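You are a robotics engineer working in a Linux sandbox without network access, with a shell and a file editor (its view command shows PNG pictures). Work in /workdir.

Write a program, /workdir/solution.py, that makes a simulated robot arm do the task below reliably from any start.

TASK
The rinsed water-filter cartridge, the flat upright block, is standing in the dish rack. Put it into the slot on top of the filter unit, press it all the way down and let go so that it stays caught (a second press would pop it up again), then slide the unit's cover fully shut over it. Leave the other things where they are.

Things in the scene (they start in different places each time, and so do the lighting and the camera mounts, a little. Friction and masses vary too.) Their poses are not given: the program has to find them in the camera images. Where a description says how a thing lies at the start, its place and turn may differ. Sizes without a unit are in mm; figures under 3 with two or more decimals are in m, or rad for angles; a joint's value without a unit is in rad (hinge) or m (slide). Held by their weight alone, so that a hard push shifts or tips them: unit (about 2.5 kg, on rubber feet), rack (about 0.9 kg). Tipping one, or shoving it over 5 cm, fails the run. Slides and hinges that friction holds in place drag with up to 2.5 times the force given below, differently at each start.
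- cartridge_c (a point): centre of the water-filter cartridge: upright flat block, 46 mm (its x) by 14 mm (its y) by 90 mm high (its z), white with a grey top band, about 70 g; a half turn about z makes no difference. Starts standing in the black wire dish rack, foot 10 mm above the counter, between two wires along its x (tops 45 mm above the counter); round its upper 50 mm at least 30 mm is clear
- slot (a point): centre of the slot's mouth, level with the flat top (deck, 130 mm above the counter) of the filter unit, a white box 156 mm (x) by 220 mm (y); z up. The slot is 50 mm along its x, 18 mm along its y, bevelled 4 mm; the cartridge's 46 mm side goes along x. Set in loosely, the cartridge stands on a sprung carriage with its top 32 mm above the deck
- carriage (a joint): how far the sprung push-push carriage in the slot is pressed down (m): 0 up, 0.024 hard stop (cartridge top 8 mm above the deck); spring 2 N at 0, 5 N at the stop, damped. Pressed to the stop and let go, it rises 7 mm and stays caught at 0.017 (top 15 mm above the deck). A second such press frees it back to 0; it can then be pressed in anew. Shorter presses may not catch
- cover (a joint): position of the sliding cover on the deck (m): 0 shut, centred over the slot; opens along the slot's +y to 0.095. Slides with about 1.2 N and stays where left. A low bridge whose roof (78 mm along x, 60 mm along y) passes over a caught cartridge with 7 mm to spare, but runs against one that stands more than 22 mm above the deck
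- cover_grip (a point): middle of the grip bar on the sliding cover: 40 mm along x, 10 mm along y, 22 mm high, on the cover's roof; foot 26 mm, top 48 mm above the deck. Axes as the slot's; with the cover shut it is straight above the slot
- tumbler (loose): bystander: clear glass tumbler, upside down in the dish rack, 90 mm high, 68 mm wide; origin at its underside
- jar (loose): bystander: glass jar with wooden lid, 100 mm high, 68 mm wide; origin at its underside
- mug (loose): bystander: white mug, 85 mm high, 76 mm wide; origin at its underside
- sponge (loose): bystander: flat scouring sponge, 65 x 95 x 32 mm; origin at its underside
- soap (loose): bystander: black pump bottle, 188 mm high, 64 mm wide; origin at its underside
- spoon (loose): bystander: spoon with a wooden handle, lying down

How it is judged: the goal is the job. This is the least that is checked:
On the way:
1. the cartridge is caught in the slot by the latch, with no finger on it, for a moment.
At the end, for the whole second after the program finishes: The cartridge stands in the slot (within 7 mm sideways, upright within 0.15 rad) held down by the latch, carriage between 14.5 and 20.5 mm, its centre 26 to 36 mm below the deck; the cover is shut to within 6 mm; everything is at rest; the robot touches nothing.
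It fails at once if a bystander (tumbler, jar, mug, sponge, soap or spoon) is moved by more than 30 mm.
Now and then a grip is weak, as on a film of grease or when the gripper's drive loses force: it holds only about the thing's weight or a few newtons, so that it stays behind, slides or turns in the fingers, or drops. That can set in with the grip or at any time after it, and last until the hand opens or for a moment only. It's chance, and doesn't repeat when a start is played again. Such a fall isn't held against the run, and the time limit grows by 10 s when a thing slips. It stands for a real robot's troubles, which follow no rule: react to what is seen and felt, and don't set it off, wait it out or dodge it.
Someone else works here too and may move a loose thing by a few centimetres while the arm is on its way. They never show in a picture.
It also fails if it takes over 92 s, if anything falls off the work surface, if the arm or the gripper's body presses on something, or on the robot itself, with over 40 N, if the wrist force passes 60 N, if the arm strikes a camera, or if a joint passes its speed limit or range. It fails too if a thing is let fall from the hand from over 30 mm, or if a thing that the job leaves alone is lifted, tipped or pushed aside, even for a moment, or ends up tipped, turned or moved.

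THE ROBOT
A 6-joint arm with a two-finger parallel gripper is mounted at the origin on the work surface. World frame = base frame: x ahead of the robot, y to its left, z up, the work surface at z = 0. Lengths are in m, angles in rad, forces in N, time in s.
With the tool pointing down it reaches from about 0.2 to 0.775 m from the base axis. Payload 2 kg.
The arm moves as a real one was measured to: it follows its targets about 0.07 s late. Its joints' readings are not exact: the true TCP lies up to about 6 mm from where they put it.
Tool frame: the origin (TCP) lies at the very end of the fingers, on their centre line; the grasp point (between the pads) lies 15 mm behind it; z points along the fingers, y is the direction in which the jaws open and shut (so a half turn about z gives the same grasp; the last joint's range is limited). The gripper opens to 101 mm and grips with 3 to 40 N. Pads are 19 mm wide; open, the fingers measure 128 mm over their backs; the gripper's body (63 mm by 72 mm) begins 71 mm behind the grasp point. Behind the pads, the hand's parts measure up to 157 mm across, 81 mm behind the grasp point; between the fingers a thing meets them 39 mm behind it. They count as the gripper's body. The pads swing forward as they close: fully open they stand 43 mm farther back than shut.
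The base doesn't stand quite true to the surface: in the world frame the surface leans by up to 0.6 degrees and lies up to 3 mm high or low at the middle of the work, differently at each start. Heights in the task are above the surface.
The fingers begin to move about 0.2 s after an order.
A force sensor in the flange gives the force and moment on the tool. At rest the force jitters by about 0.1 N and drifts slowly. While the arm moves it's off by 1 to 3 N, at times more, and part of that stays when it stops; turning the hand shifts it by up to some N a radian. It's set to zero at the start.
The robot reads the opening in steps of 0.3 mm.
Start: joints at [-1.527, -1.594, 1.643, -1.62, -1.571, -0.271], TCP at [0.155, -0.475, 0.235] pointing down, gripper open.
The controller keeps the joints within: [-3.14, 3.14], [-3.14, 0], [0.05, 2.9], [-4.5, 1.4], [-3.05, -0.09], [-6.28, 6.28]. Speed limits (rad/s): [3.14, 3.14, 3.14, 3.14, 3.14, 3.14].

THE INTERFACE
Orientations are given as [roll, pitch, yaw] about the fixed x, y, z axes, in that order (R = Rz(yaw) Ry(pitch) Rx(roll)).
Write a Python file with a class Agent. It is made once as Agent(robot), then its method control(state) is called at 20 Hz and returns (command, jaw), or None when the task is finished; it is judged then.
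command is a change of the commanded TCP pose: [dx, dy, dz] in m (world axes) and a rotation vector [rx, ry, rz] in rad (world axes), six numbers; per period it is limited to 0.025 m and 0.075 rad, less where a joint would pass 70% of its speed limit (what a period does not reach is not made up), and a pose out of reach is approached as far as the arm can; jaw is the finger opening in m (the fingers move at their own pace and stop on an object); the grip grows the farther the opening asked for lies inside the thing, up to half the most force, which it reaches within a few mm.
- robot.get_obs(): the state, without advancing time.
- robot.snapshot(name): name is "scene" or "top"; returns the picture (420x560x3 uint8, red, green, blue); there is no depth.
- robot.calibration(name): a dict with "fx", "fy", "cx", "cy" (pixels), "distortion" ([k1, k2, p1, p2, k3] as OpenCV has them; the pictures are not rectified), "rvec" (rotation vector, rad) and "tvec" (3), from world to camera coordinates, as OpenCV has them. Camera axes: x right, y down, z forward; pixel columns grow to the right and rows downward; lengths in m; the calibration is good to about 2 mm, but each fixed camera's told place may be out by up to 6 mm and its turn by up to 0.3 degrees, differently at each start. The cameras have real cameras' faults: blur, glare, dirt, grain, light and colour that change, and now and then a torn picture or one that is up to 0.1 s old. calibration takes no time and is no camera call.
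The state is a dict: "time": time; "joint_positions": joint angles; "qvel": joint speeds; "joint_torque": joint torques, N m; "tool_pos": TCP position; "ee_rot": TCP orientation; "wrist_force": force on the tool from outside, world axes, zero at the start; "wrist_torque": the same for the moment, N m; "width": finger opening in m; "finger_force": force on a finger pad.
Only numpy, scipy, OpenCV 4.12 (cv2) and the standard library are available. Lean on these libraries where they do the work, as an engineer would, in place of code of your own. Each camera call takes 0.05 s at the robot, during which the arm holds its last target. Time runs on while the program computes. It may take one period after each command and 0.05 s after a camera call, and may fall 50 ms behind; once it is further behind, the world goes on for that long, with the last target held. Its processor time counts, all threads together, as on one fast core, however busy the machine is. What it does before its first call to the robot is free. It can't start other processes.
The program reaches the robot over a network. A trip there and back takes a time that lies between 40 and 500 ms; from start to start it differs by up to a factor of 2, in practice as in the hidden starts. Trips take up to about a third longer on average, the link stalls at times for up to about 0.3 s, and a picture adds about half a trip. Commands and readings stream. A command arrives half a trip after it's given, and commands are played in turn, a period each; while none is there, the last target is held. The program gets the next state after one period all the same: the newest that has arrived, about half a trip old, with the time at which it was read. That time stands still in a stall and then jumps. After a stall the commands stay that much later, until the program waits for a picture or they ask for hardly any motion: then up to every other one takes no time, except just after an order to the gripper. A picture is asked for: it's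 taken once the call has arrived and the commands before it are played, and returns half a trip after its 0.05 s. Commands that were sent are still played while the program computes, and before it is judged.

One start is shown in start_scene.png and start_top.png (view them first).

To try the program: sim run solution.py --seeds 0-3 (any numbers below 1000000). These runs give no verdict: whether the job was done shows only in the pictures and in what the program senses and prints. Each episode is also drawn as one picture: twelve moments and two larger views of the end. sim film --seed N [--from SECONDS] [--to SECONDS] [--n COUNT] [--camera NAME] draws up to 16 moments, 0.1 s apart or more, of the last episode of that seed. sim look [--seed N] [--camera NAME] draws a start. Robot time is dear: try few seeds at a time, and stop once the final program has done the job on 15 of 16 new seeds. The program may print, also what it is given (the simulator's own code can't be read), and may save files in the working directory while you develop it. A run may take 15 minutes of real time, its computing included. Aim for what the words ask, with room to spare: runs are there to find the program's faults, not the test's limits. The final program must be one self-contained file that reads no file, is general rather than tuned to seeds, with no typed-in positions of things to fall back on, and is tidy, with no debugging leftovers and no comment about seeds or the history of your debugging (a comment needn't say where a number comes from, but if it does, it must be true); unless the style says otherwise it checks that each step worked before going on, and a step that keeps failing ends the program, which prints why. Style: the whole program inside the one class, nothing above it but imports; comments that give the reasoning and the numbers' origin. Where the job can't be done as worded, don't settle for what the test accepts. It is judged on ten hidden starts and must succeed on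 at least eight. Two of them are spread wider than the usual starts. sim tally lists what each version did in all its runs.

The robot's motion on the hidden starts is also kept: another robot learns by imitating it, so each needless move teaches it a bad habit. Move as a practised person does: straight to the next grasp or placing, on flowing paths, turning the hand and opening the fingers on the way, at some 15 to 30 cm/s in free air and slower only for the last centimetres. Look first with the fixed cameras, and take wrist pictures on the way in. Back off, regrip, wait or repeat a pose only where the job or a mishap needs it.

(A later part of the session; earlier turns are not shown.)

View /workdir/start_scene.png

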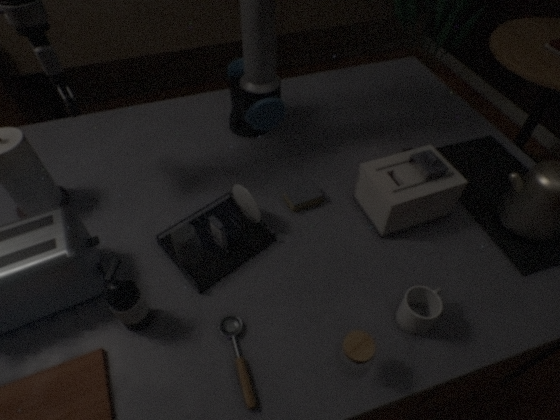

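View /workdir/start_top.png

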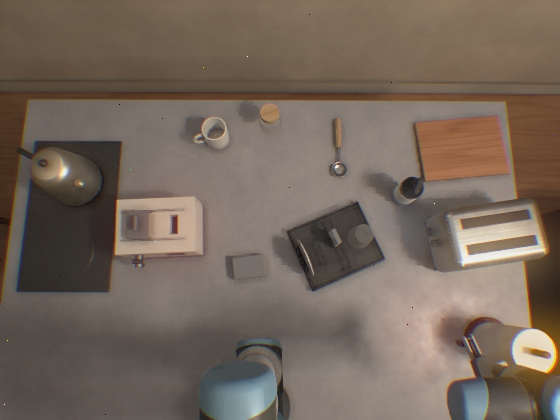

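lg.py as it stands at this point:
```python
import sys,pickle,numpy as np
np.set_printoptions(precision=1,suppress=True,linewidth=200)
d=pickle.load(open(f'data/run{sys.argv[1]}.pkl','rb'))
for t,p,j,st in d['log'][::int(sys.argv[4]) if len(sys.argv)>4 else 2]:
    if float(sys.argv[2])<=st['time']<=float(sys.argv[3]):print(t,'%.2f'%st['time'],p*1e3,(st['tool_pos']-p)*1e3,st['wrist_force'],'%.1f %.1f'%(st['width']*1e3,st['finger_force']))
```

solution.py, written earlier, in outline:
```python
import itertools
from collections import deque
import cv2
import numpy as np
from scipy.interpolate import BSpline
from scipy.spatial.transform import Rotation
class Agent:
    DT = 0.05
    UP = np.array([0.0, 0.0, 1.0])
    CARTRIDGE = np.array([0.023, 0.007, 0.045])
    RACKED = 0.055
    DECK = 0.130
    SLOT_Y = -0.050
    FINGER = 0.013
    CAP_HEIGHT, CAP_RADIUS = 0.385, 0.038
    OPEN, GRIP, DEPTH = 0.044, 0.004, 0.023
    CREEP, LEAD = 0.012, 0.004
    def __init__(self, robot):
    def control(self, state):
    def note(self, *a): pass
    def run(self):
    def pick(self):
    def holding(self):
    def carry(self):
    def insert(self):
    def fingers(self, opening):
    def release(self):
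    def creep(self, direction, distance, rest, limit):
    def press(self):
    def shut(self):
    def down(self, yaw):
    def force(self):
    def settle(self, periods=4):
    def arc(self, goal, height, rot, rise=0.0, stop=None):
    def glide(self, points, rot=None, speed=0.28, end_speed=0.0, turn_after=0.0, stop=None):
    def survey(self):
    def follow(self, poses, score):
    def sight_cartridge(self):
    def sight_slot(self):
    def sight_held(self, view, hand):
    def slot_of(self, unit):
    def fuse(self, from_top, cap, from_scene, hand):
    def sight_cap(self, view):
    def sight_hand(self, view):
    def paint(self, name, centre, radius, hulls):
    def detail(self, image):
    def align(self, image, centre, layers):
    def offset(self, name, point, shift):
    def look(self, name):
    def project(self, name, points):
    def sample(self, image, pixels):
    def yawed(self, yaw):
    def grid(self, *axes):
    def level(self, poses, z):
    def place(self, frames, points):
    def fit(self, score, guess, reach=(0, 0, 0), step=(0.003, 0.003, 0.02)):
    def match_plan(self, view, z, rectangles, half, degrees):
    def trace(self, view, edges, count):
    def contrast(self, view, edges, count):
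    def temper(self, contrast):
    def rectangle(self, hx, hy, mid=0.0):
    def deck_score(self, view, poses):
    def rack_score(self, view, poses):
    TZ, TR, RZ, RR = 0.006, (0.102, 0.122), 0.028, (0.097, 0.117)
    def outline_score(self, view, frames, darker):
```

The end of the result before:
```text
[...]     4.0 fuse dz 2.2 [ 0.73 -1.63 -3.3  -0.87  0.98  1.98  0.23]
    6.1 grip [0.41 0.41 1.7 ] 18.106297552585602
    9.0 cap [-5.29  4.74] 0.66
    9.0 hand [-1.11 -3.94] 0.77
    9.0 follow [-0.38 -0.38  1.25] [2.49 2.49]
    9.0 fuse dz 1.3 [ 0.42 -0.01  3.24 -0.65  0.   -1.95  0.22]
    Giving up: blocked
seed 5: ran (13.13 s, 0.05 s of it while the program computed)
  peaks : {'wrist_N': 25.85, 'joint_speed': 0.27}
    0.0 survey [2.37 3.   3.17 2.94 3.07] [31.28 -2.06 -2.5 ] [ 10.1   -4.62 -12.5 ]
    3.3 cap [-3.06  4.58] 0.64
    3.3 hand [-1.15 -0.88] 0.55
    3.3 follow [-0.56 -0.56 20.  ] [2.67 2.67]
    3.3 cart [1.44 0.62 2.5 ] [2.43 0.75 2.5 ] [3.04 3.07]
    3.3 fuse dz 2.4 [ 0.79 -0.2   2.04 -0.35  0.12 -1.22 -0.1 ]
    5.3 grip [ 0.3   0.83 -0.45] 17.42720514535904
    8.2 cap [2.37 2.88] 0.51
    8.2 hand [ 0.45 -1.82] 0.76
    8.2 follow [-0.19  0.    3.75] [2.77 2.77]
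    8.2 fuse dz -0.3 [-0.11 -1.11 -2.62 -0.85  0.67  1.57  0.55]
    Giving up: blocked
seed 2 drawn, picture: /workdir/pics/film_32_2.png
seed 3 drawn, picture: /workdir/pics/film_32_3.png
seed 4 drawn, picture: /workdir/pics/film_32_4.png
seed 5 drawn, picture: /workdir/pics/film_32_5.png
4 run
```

```bash
cd /workdir; cat > rp.py <<'E'
import pickle,numpy as np,cv2,sys
from scipy.spatial.transform import Rotation
from solution import Agent
np.set_printoptions(precision=2,suppress=True,linewidth=200)
class Fake:
    def __init__(s,seed): s.d=pickle.load(open(f'data/run{seed}.pkl','rb'));s.i=0
    def calibration(s,n): return s.d['cal'][n]
    def get_obs(s): return s.d['log'][0][3]
    def snapshot(s,n):
        x=s.d['shots'][s.i];s.i+=1;assert x['n']==n;a=s.a;a.pos=x['pos'];a.rot=Rotation.from_quat(x['rot']);a.state=x['st'];return x['im']
def mk(seed,**kw):
    f=Fake(seed);a=f.a=Agent(f);a.notes=[];a.note=lambda *x:a.notes.append(x);a.__dict__.update(kw);return a
def crop(a,x,p,r=40,k=5,pts=()):
    c=a.project(x['n'],p);t=cv2.getRectSubPix(x['im'],(2*r+1,)*2,tuple(c.round())).astype(np.float32);t*=240/np.percentile(t,99.5)
    t=np.clip(cv2.resize(t,None,fx=k,fy=k,interpolation=cv2.INTER_CUBIC),0,255).astype(np.uint8)[...,::-1].copy()
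    for q in pts: cv2.circle(t,tuple(int(v) for v in ((a.project(x['n'],q)-c.round()+r+.5)*k).round()),1,(0,0,255),-1)
    return t
E
cat > t8.py <<'E'
from rp import *
S=eval(sys.argv[1])
for h in(.38,.39,.395,.40,.41):
  for r in(.035,.0365,.038,.04):
    N=[]
    for s in S:
        a=mk(s,CAP_HEIGHT=h,CAP_RADIUS=r);a.survey();a.sight_cartridge();a.sight_slot();N+=a.notes
    R=np.array([n[1] for n in N if n[0].startswith('fuse')]);print(h,r,np.mean([n[2] for n in N if n[0]=='cap']).round(2),R.mean(0)[:3],np.sqrt((R**2).mean(0))[:3])
E
python3 t8.py 2,3,4,5; python3 lg.py 4 10 13 3; python3 lg.py 5 9.5 12 3; python3 - <<'E'
from rp import *
T=[]
for s in(4,5):
    a=mk(s);S=a.robot.d['shots'];T.append(np.hstack([crop(a,S[4],S[4]['pos']+[0,0,.385])]+[crop(a,S[i],S[i]['pos']-[0,0,.03]) for i in(3,5,6)]))
cv2.imwrite('pics/z.png',np.vstack(T))
E
```

View /workdir/pics/z.png

View /workdir/pics/film_32_2.png

```bash
cd /workdir; python3 lg.py 2 11 24 2
```

```text
0.38 0.035 0.46 [-0.22  0.12  0.48] [0.77 0.96 2.28]
0.38 0.0365 0.51 [ 0.04 -0.03  0.76] [0.73 0.82 2.3 ]
0.38 0.038 0.59 [-0.   -0.19  0.05] [0.52 0.62 1.91]
0.38 0.04 0.59 [-0.18 -0.11 -0.09] [0.48 0.63 1.91]
0.39 0.035 0.48 [ 0.39 -0.41  0.6 ] [1.04 1.15 3.05]
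0.39 0.0365 0.53 [ 0.57 -0.71  0.01] [0.92 1.05 2.93]
0.39 0.038 0.6 [ 0.45 -0.65 -0.06] [0.77 1.02 2.84]
0.39 0.04 0.56 [ 0.2  -0.55 -0.23] [0.63 0.98 2.98]
0.395 0.035 0.48 [ 0.66 -0.67  0.56] [1.23 1.33 3.45]
0.395 0.0365 0.55 [ 0.8  -0.95 -0.03] [1.14 1.29 3.37]
0.395 0.038 0.61 [ 0.68 -0.9  -0.16] [0.98 1.27 3.33]
0.395 0.04 0.54 [ 0.37 -0.75 -0.3 ] [0.8  1.17 3.48]
0.4 0.035 0.49 [ 0.88 -0.9   0.49] [1.4  1.51 3.88]
0.4 0.0365 0.56 [ 1.03 -1.19 -0.1 ] [1.37 1.54 3.83]
0.4 0.038 0.61 [ 0.89 -1.12 -0.2 ] [1.19 1.51 3.85]
0.4 0.04 0.52 [ 0.59 -0.98 -0.37] [0.99 1.4  3.96]
0.41 0.035 0.43 [ 1.15 -0.91  1.16] [1.79 1.47 4.45]
0.41 0.0365 0.51 [ 1.14 -1.1   0.44] [1.63 1.59 4.33]
0.41 0.038 0.62 [ 1.33 -1.58 -0.32] [1.66 1.99 4.8 ]
0.41 0.04 0.38 [ 0.73 -0.79 -0.41] [1.36 1.49 3.56]
insert 10.07 [ 503.4 -299.9  205.7] [-0.2  0.1  2. ] [ 4.1 -1.5 -1.1] 13.1 17.9
insert 10.21 [ 503.4 -299.9  203.9] [-0.1  0.   2.2] [ 4.4 -1.3  0.1] 13.1 17.9
insert 10.37 [ 503.4 -299.9  202.1] [-0. -0.  3.] [ 4.  -1.6 -0. ] 13.1 17.9
insert 10.50 [ 503.4 -299.9  200.3] [-0.   0.   3.2] [ 3.8 -1.9  0.4] 13.1 17.9
insert 10.65 [ 503.4 -299.9  198.5] [-0.   0.   3.2] [ 4.1 -1.6 -0.1] 13.1 17.9
insert 10.82 [ 503.4 -299.9  197.8] [ 0.4 -0.3  2.6] [ 5.5 -1.5 10.7] 13.1 19.3
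insert 10.97 [ 503.7 -299.9  198.1] [ 0.7 -0.6  1.6] [ 8.2 -1.3 17.8] 13.1 20.3
insert 11.12 [ 504.  -300.   198.4] [ 0.5 -0.5  1.3] [ 7.4 -1.3 16.5] 13.1 20.2
insert 11.27 [ 504.2 -300.   198.7] [ 0.4 -0.5  1.1] [ 6.7 -1.3 14.6] 13.1 19.9
insert 11.42 [ 504.2 -300.   198.9] [ 0.5 -0.5  0.9] [ 5.5 -1.2 12.9] 13.1 19.6
insert 11.57 [ 504.2 -300.   199.2] [ 0.5 -0.5  0.8] [ 5.4 -1.4 11.2] 13.1 19.4
insert 11.72 [ 504.2 -300.   199.5] [ 0.5 -0.4  0.6] [ 5.6 -1.4  9.5] 13.1 19.2
insert 11.86 [ 504.2 -300.   199.6] [ 0.4 -0.4  0.5] [ 5.5 -1.5  8.4] 13.1 19.0
insert 12.02 [ 504.2 -300.   199.4] [ 0.3 -0.4  0.9] [ 5.5 -1.6  6.9] 13.1 18.8
insert 12.17 [ 504.2 -300.   198.9] [ 0.3 -0.3  1.4] [ 5.7 -1.7  6.8] 13.1 18.8
insert 12.29 [ 504.2 -300.   198.7] [ 0.4 -0.4  1.5] [ 6.  -1.6  8.3] 13.1 19.1
insert 12.47 [ 504.3 -300.   198.9] [ 0.5 -0.5  1. ] [ 6.1 -1.2 11.6] 13.1 19.5
insert 9.53 [485.3 234.6 202.9] [-0.   0.1  1.7] [-2.  -3.   0.2] 13.1 17.4
insert 9.67 [485.2 234.6 201.1] [0.  0.1 3.3] [-1.8 -2.9  0.4] 13.1 17.4
insert 9.82 [485.3 234.4 200.9] [0.6 0.2 2.6] [-2.6 -4.  15.2] 13.1 19.1
insert 9.97 [485.2 234.1 201.2] [1.2 0.6 1.9] [-3.6 -4.5 26.6] 13.1 20.6
insert 10.12 [485.1 233.8 201.5] [1.3 0.7 1.7] [-3.  -3.7 23.2] 13.1 20.2
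insert 10.23 [485.  233.7 201.7] [1.2 0.7 1.4] [-2.1 -3.1 21. ] 13.1 20.0
insert 10.43 [485.  233.7 202. ] [1.  0.4 1.2] [-1.4 -2.1 17.4] 13.1 19.8
insert 10.57 [485.  233.7 202.3] [0.9 0.3 1. ] [-1.  -1.7 14.8] 13.1 19.6
insert 10.73 [485.1 233.7 202.5] [0.8 0.3 0.8] [-0.5 -1.6 12.7] 13.1 19.3
insert 10.88 [485.1 233.7 202.8] [0.6 0.4 0.6] [-0.4 -1.3 10.5] 13.1 19.1
insert 11.02 [485.2 233.7 202.9] [0.5 0.4 0.6] [-0.4 -1.2  8.3] 13.1 18.9
insert 11.18 [485.3 233.6 202.5] [0.3 0.3 1.1] [-0.2 -1.2  6. ] 13.1 18.5
insert 11.32 [485.4 233.6 201.8] [0.2 0.3 1.8] [-0.2 -1.2  6.6] 13.1 18.6
 11.47 [485.4 233.6 201.7] [0.5 0.3 1.6] [-1.7 -1.5 12.3] 13.1 19.2
```

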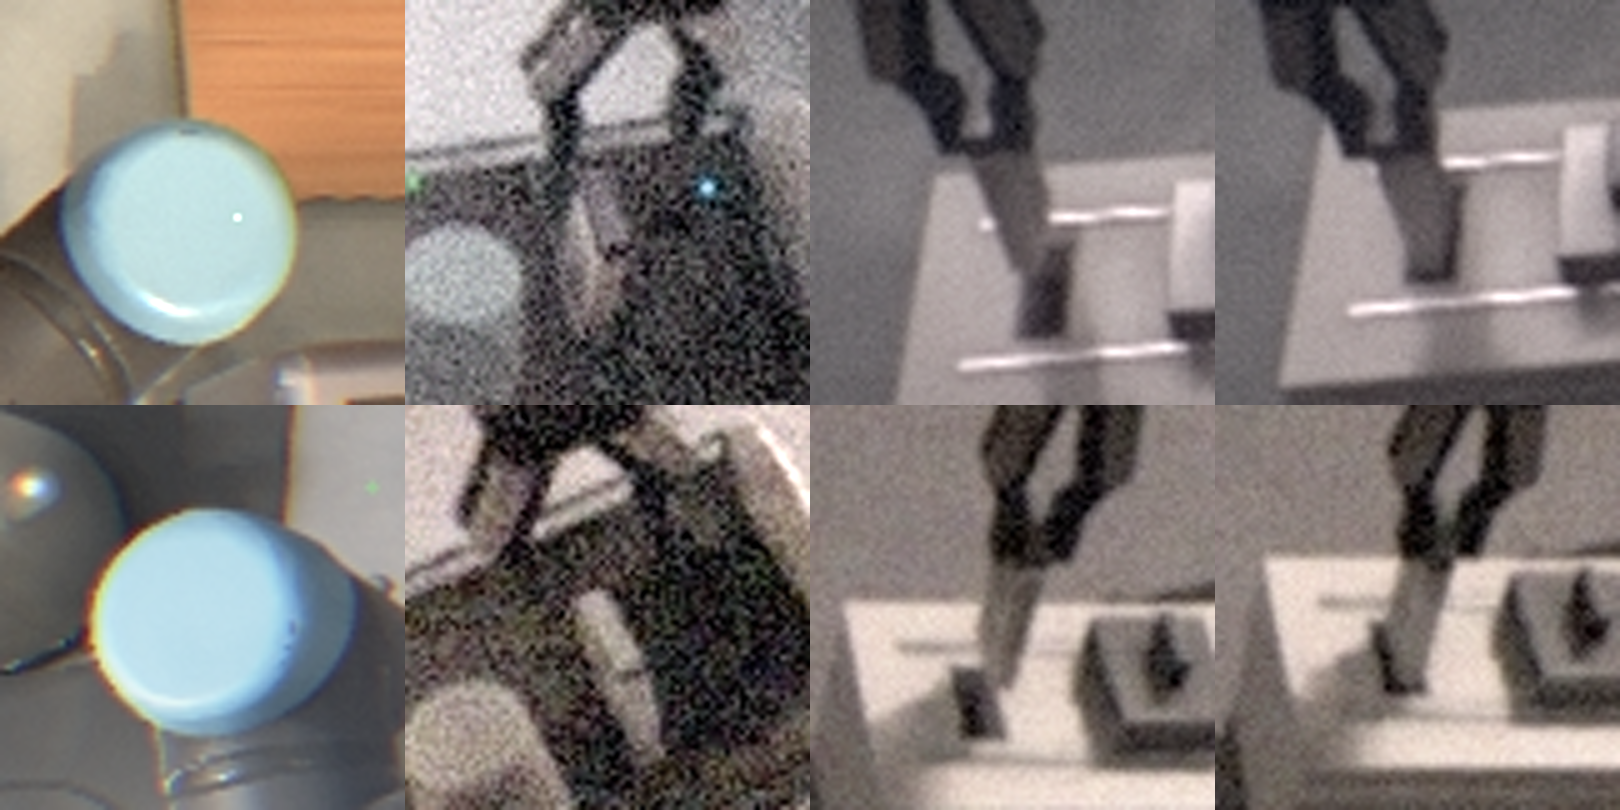

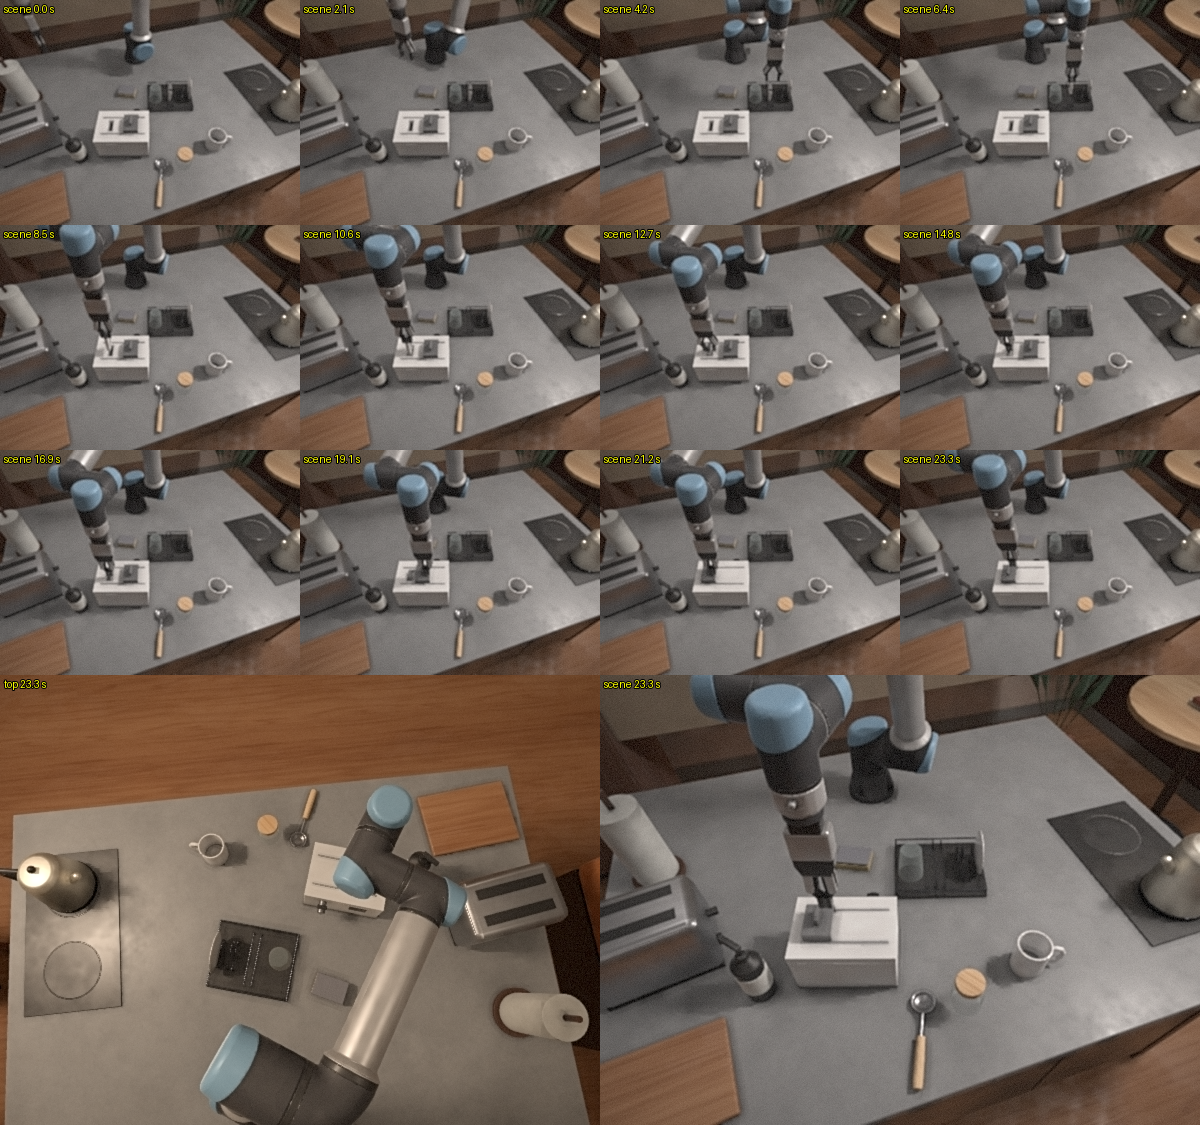

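```text
insert 11.01 [ 595.5 -260.3  188. ] [-0.   0.   4.1] [ 0.4  0.7 -0.5] 13.1 17.3
insert 11.12 [ 595.5 -260.3  186.8] [-0.  0.  4.] [ 0.   1.5 -0.3] 13.1 17.3
insert/glide 11.22 [ 595.5 -260.3  184.9] [-0.   0.   4.8] [ 0.1  1.7 -0.1] 13.1 17.3
insert/glide 11.32 [ 595.5 -260.3  178.7] [-0.   0.   9.7] [-0.2  1.1 -0.1] 13.1 17.3
insert/glide 11.40 [ 595.5 -260.3  171.8] [-0.   0.  15.7] [-0.1  1.4 -0. ] 13.1 17.3
insert/glide 11.51 [ 595.5 -260.3  164.8] [-0.   0.  21.2] [-0.   1.2 -0.1] 13.1 17.3
insert/glide 11.62 [ 595.5 -260.3  157.9] [ 0.1 -0.  23.7] [ 0.1  2.2 -0.6] 13.1 17.3
insert/glide 11.72 [ 595.5 -260.3  151. ] [-0.   0.  23.8] [ 0.7  1.8 -0.1] 13.1 17.3
insert/glide 11.82 [ 595.5 -260.3  144.2] [-0.   0.  23.6] [0.5 1.4 0.2] 13.1 17.3
insert/glide 11.91 [ 595.5 -260.3  141.2] [-0.   0.  20.2] [ 0.3  1.6 -0. ] 13.1 17.3
release/fingers 11.98 [ 595.5 -260.3  141.2] [-0.  0. 15.] [-0.2  2.1  0.3] 13.1 17.3
release/fingers 12.08 [ 595.5 -260.3  141.2] [-0.   0.   8.1] [ 0.5  1.7 -1.2] 13.1 17.3
release/fingers 12.21 [ 595.5 -260.3  141.2] [-0.2  0.   1. ] [ 0.4  0.7 -1.4] 13.1 17.4
release/fingers 12.31 [ 595.5 -260.3  141.2] [-0.1  0.  -0.2] [ 0.1  1.1 -0.8] 13.1 17.4
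release/fingers 12.39 [ 595.5 -260.3  141.2] [-0.1 -0.  -0.1] [ 0.1  1.1 -0.5] 13.1 17.4
release/glide 12.52 [ 595.5 -260.3  141.9] [ 0.  -0.  -0.7] [0.4 1.4 0.2] 25.5 0.0
release/glide 12.62 [ 595.5 -260.3  147.4] [-0.  -0.  -6.1] [0.5 1.6 0.2] 25.8 0.0
release/glide 12.72 [ 595.5 -260.3  158.2] [  0.   0. -17.] [0.3 1.6 0.3] 25.8 0.0
release/glide 12.79 [ 595.5 -260.3  169.1] [ -0.    0.  -27.9] [ 0.2  1.5 -0. ] 25.8 0.0
release/glide 12.93 [ 595.5 -260.3  174.6] [ -0.1   0.1 -29.7] [-0.2  1.2 -0.7] 25.8 0.0
release/fingers 13.02 [ 595.5 -260.3  175.2] [ -0.2   0.1 -22.4] [-0.   1.9 -1.4] 25.8 0.0
release/fingers 13.12 [ 595.5 -260.3  175.2] [  0.   -0.  -10.6] [-0.1  1.5  0.1] 25.8 0.0
release/fingers 13.20 [ 595.5 -260.3  175.2] [ 0.1 -0.1 -3.5] [-0.3  1.6 -0.3] 25.8 0.0
release/fingers 13.30 [ 595.5 -260.3  175.2] [ 0.1 -0.1 -0. ] [-0.2  2.1  0.3] 25.8 0.0
release/fingers 13.41 [ 595.5 -260.3  175.2] [ 0.1 -0.   0.1] [ 0.   1.5 -0.4] 25.8 0.0
release/fingers 13.50 [ 595.5 -260.3  175.2] [-0. -0.  0.] [-0.1  1.5 -0.3] 21.1 0.0
press/glide 13.62 [ 595.5 -260.3  174.6] [-0.  -0.   0.7] [-0.1  1.6 -0.2] 6.1 0.0
press/glide 13.71 [ 595.5 -260.3  170.3] [ 0.  -0.   4.9] [-0.3  1.6 -0.2] 0.0 0.0
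press/glide 13.81 [ 595.5 -260.3  165.7] [-0.   0.   9.6] [-0.3  1.7 -0.1] -0.0 0.0
press/glide 13.91 [ 595.5 -260.3  161. ] [ 0.  -0.  14.1] [-0.1  1.5 -0.1] -0.0 0.0
press/glide 14.02 [ 595.5 -260.3  156.4] [ 0.1 -0.1 16. ] [-0.6  0.9 -0.3] -0.0 0.0
press/glide 14.10 [ 595.5 -260.3  151.7] [ 0.  -0.  16.9] [0.7 1.6 0.3] -0.0 0.0
press/glide 14.21 [ 595.5 -260.3  148.2] [ 0.   0.  15.2] [0.1 1.9 0.2] -0.0 0.0
press/creep 14.32 [ 595.5 -260.3  148.2] [ 0.  -0.   9.8] [0.5 2.5 0.1] -0.0 0.0
press/creep 14.40 [ 595.5 -260.3  148.2] [ 0.  -0.   6.4] [0.3 1.4 2.8] 0.0 1.0
press/creep 14.49 [ 595.5 -260.3  147. ] [ 0.1 -0.   3.6] [0.4 1.7 2.5] 0.0 1.2
press/creep 14.61 [ 595.5 -260.3  145.8] [-0.   0.   2.5] [0.3 2.3 1.7] -0.0 0.6
press/creep 14.72 [ 595.5 -260.3  144.6] [ 0.1 -0.   3.5] [0.1 2.2 2.2] -0.0 0.7
press/creep 14.82 [ 595.5 -260.3  143.4] [ 0.1 -0.   3.7] [-0.5  2.1  2. ] 0.0 0.9
press/creep 14.92 [ 595.5 -260.3  142.2] [ 0.1 -0.   3.7] [-0.6  2.1  2.2] 0.0 0.9
press/creep 15.00 [ 595.5 -260.3  141. ] [ 0.1 -0.   3.9] [-0.5  2.5  2.5] 0.0 1.0
press/creep 15.12 [ 595.5 -260.3  139.8] [ 0.1 -0.   3.6] [-1.   2.5  2.8] 0.0 1.1
press/creep 15.22 [ 595.5 -260.3  138.6] [ 0.1 -0.   3.7] [-0.7  2.3  2.8] 0.0 1.2
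press/creep 15.32 [ 595.5 -260.3  137.4] [ 0.1 -0.   3.8] [-0.8  2.5  3.2] 0.0 1.2
press/creep 15.39 [ 595.5 -260.3  136.2] [ 0.1 -0.1  4.1] [-0.4  2.3  3.5] 0.0 1.3
press/creep 15.52 [ 595.5 -260.3  135. ] [ 0.1 -0.1  3.8] [-0.8  2.6  4.2] 0.0 1.4
press/creep 15.62 [ 595.5 -260.3  133.8] [ 0.1 -0.   3.7] [-1.   2.6  4.1] 0.0 1.5
press/creep 15.72 [ 595.5 -260.3  132.6] [ 0.1 -0.1  3.9] [-1.3  2.4  4.9] 0.0 2.1
press/creep 15.81 [ 595.5 -260.3  131.4] [ 0.1 -0.   4. ] [-1.7  3.1  4.8] 0.0 2.2
press/creep 15.91 [ 595.5 -260.3  130.2] [ 0.1 -0.1  4. ] [-1.8  3.6  5.4] 0.0 2.3
press/creep 16.02 [ 595.5 -260.3  129. ] [ 0.  -0.1  4. ] [-2.   2.5  6.4] 0.0 2.4
press/glide 16.11 [ 595.5 -260.3  129.8] [ 0.  -0.1  2.2] [-3.5  3.5 11. ] 0.0 5.3
press/glide 16.21 [ 595.5 -260.3  134.7] [ 0.1 -0.2 -3.1] [-7.5  5.7 21.4] 0.0 10.3
press/glide 16.32 [ 595.5 -260.3  139.6] [ 0.2 -0.4 -8.4] [-12.    7.7  32.4] 0.0 15.8
press/glide 16.42 [ 595.5 -260.3  144.2] [  0.   -0.2 -12.2] [-2.9  3.1  6.2] 0.0 3.0
press/settle 16.52 [ 595.5 -260.3  144.9] [-0.   0.  -9.4] [ 0.3  1.  -0. ] 0.0 0.3
press/settle 16.61 [ 595.5 -260.3  144.9] [-0.   0.  -5.4] [-0.5  2.2 -0.4] -0.0 0.0
press/settle 16.72 [ 595.5 -260.3  144.9] [ 0.1 -0.1 -0.8] [ 0.1  1.1 -0.3] -0.0 0.0
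press/settle 16.79 [ 595.5 -260.3  144.9] [ 0.1 -0.   0.1] [-0.1  0.9 -0.7] -0.0 0.0
shut/glide 16.79 [ 595.5 -260.2  146.3] [ 0.1 -0.1 -1.3] [-0.1  0.9 -0.7] -0.0 0.0
shut/glide 17.02 [ 595.5 -260.1  151.2] [-0.  -0.1 -6.3] [-0.1  0.9 -0.6] -0.0 0.0
shut/glide 17.11 [ 595.9 -259.   162.2] [ -0.4  -1.2 -17.2] [-0.2  0.9 -0.8] -0.0 0.0
shut/glide 17.19 [ 597.4 -254.2  177.9] [ -2.1  -6.  -32.3] [-0.3  1.  -1.2] -0.0 0.0
shut/glide 17.31 [ 601.7 -241.   190.6] [ -6.3 -19.  -40.1] [-0.2  1.8 -1.2] -0.0 0.0
shut/glide 17.42 [ 607.5 -223.1  193.9] [-11.7 -35.7 -32. ] [-0.1  1.4 -1.7] -0.0 0.0
shut/glide 17.51 [ 613.4 -204.8  193.9] [-16.2 -49.8 -18.1] [-0.   0.4 -1.1] -0.0 0.0
shut/glide 17.62 [ 619.3 -186.6  193.9] [-17.5 -54.9  -3.9] [0.7 0.2 1.8] -0.0 0.0
shut/glide 17.73 [ 625.2 -168.3  193.9] [-17.2 -54.    0.1] [-0.6  0.6 -0.4] -0.0 0.0
shut/glide 17.81 [ 631.1 -150.1  192.6] [-18.3 -56.8   1.5] [ 0.1  1.7 -0. ] -0.0 0.0
shut/glide 17.92 [ 634.8 -138.7  179.7] [-15.6 -48.4  14.3] [ 0.2  0.3 -0.2] -0.0 0.0
shut/glide 18.01 [ 634.9 -138.3  165.7] [-10.3 -32.   28.2] [-0.2  0.4  0.4] -0.0 0.0
shut/glide 18.12 [ 633.9 -141.3  157.9] [-2.9 -9.6 34.1] [0.6 2.6 1.1] -0.0 0.0
shut/glide 18.22 [ 631.5 -148.9  157.9] [ 3.4  9.5 22.7] [1.2 2.3 0.8] -0.0 0.0
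shut/glide 18.31 [ 629.  -156.5  157.9] [ 5.8 18.4  9.4] [ 0.1  2.8 -0.3] -0.0 0.0
shut/glide 18.43 [ 626.6 -164.1  157.9] [ 6.9 22.2  0.2] [-0.1  2.6 -0.4] -0.0 0.0
shut/glide 18.52 [ 624.1 -171.7  157.9] [ 7.2 22.5 -0.2] [ 0.6  2.8 -1.4] -0.0 0.0
shut/glide 18.59 [ 621.7 -179.3  157.9] [ 8.1 25.  -0. ] [-0.1  2.5 -0.6] -0.0 0.0
shut/glide 18.72 [ 619.2 -186.9  157.9] [ 7.5 23.3 -0. ] [ 1.1  5.2 -0.2] -0.0 1.5
shut/glide 18.81 [ 616.7 -194.5  157.9] [ 7.8 24.1 -0. ] [1.7 5.5 0. ] -0.0 1.6
shut/glide 18.90 [ 614.3 -202.1  157.9] [ 8.  24.8 -0.1] [ 1.4  5.4 -1.2] -0.0 1.6
shut/glide 18.97 [ 611.8 -209.7  157.9] [ 8.8 27.3 -0.1] [ 1.3  5.9 -1.4] -0.0 1.6
shut/glide 18.97 [ 609.3 -217.3  157.9] [11.3 34.9 -0.1] [ 1.3  5.9 -1.4] -0.0 1.6
shut/glide 19.22 [ 606.9 -224.9  157.9] [ 8.7 27.  -0.2] [ 1.5  4.6 -1.6] -0.0 1.4
shut/glide 19.32 [ 604.4 -232.5  157.9] [10.  31.  -0.2] [ 2.3  5.4 -1.9] -0.0 1.6
shut/glide 19.40 [ 603.2 -236.5  157.9] [ 9.3 28.8 -0.2] [ 1.6  4.5 -2.6] -0.0 1.6
shut/creep 19.52 [ 603.2 -236.5  157.9] [ 6.2 19.3 -0.3] [ 1.5  4.6 -2.9] -0.0 1.6
shut/creep 19.62 [ 603.2 -236.5  157.9] [ 3.7 11.7 -0.3] [ 1.9  4.4 -3.6] -0.0 1.6
shut/creep 19.70 [ 603.2 -236.5  157.9] [ 1.9  6.1 -0.3] [ 1.6  3.9 -2.9] -0.0 1.5
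shut/creep 19.82 [ 602.8 -237.6  157.9] [ 0.5  1.9 -0.4] [ 2.2  4.  -3.1] -0.0 1.4
shut/creep 19.91 [ 602.4 -238.8  157.9] [ 0.8  2.7 -0.4] [ 1.9  4.5 -3.1] -0.0 1.4
shut/creep 20.02 [ 602.  -239.9  157.9] [ 1.   3.4 -0.3] [ 1.8  4.7 -3.1] -0.0 1.5
shut/creep 20.12 [ 601.7 -241.   157.9] [ 1.   3.3 -0.3] [ 1.6  4.5 -3.5] -0.0 1.5
shut/creep 20.22 [ 601.3 -242.2  157.9] [ 1.   3.4 -0.3] [ 1.4  4.8 -3.6] -0.0 1.5
shut/creep 20.32 [ 600.9 -243.3  157.9] [ 1.   3.4 -0.3] [ 1.6  4.7 -3.2] -0.0 1.5
shut/creep 20.42 [ 600.6 -244.5  157.9] [ 1.   3.4 -0.4] [ 1.5  4.4 -3.5] -0.0 1.5
shut/creep 20.52 [ 600.2 -245.6  157.9] [ 1.   3.3 -0.4] [ 1.7  4.4 -3.8] -0.0 1.5
shut/creep 20.60 [ 599.8 -246.7  157.9] [ 1.1  3.6 -0.4] [ 2.1  4.7 -3.6] -0.0 1.5
shut/creep 20.69 [ 599.5 -247.9  157.9] [ 1.1  3.8 -0.3] [ 2.1  4.8 -3.7] -0.0 1.5
shut/creep 20.82 [ 599.1 -249.   157.9] [ 1.1  3.6 -0.4] [ 1.6  4.6 -3.3] -0.0 1.5
shut/glide 20.91 [ 600.2 -245.6  159.3] [-0.2 -0.4 -1.8] [ 3.1  9.6 -2.5] -0.0 4.1
shut/glide 21.00 [ 601.6 -241.2  167.6] [ -1.8  -5.3 -10.1] [ 3.2 11.  -2.3] -0.0 4.6
shut/glide 21.12 [ 602.5 -238.6  182.6] [ -2.9  -8.2 -24.9] [ 1.7  5.8 -4.2] -0.0 1.9
shut/glide 21.18 [ 602.7 -237.8  196.6] [ -2.7  -7.6 -37.3] [-0.9  1.6 -0.9] -0.0 0.0
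shut/glide 21.32 [ 602.8 -237.6  205.1] [ -0.9  -2.3 -32.3] [ 0.3  2.6 -0.8] -0.0 0.0
shut/glide 21.42 [ 602.8 -237.6  207.9] [ -0.2  -0.7 -20.8] [ 0.4  2.5 -0.2] -0.0 0.0
settle 21.52 [ 602.8 -237.6  207.9] [ 0.1 -0.1 -7.4] [-0.   2.   0.2] -0.0 0.0
settle 21.62 [ 602.8 -237.6  207.9] [ 0.2 -0.1 -1.1] [-0.   1.6  0.2] -0.0 0.0
```

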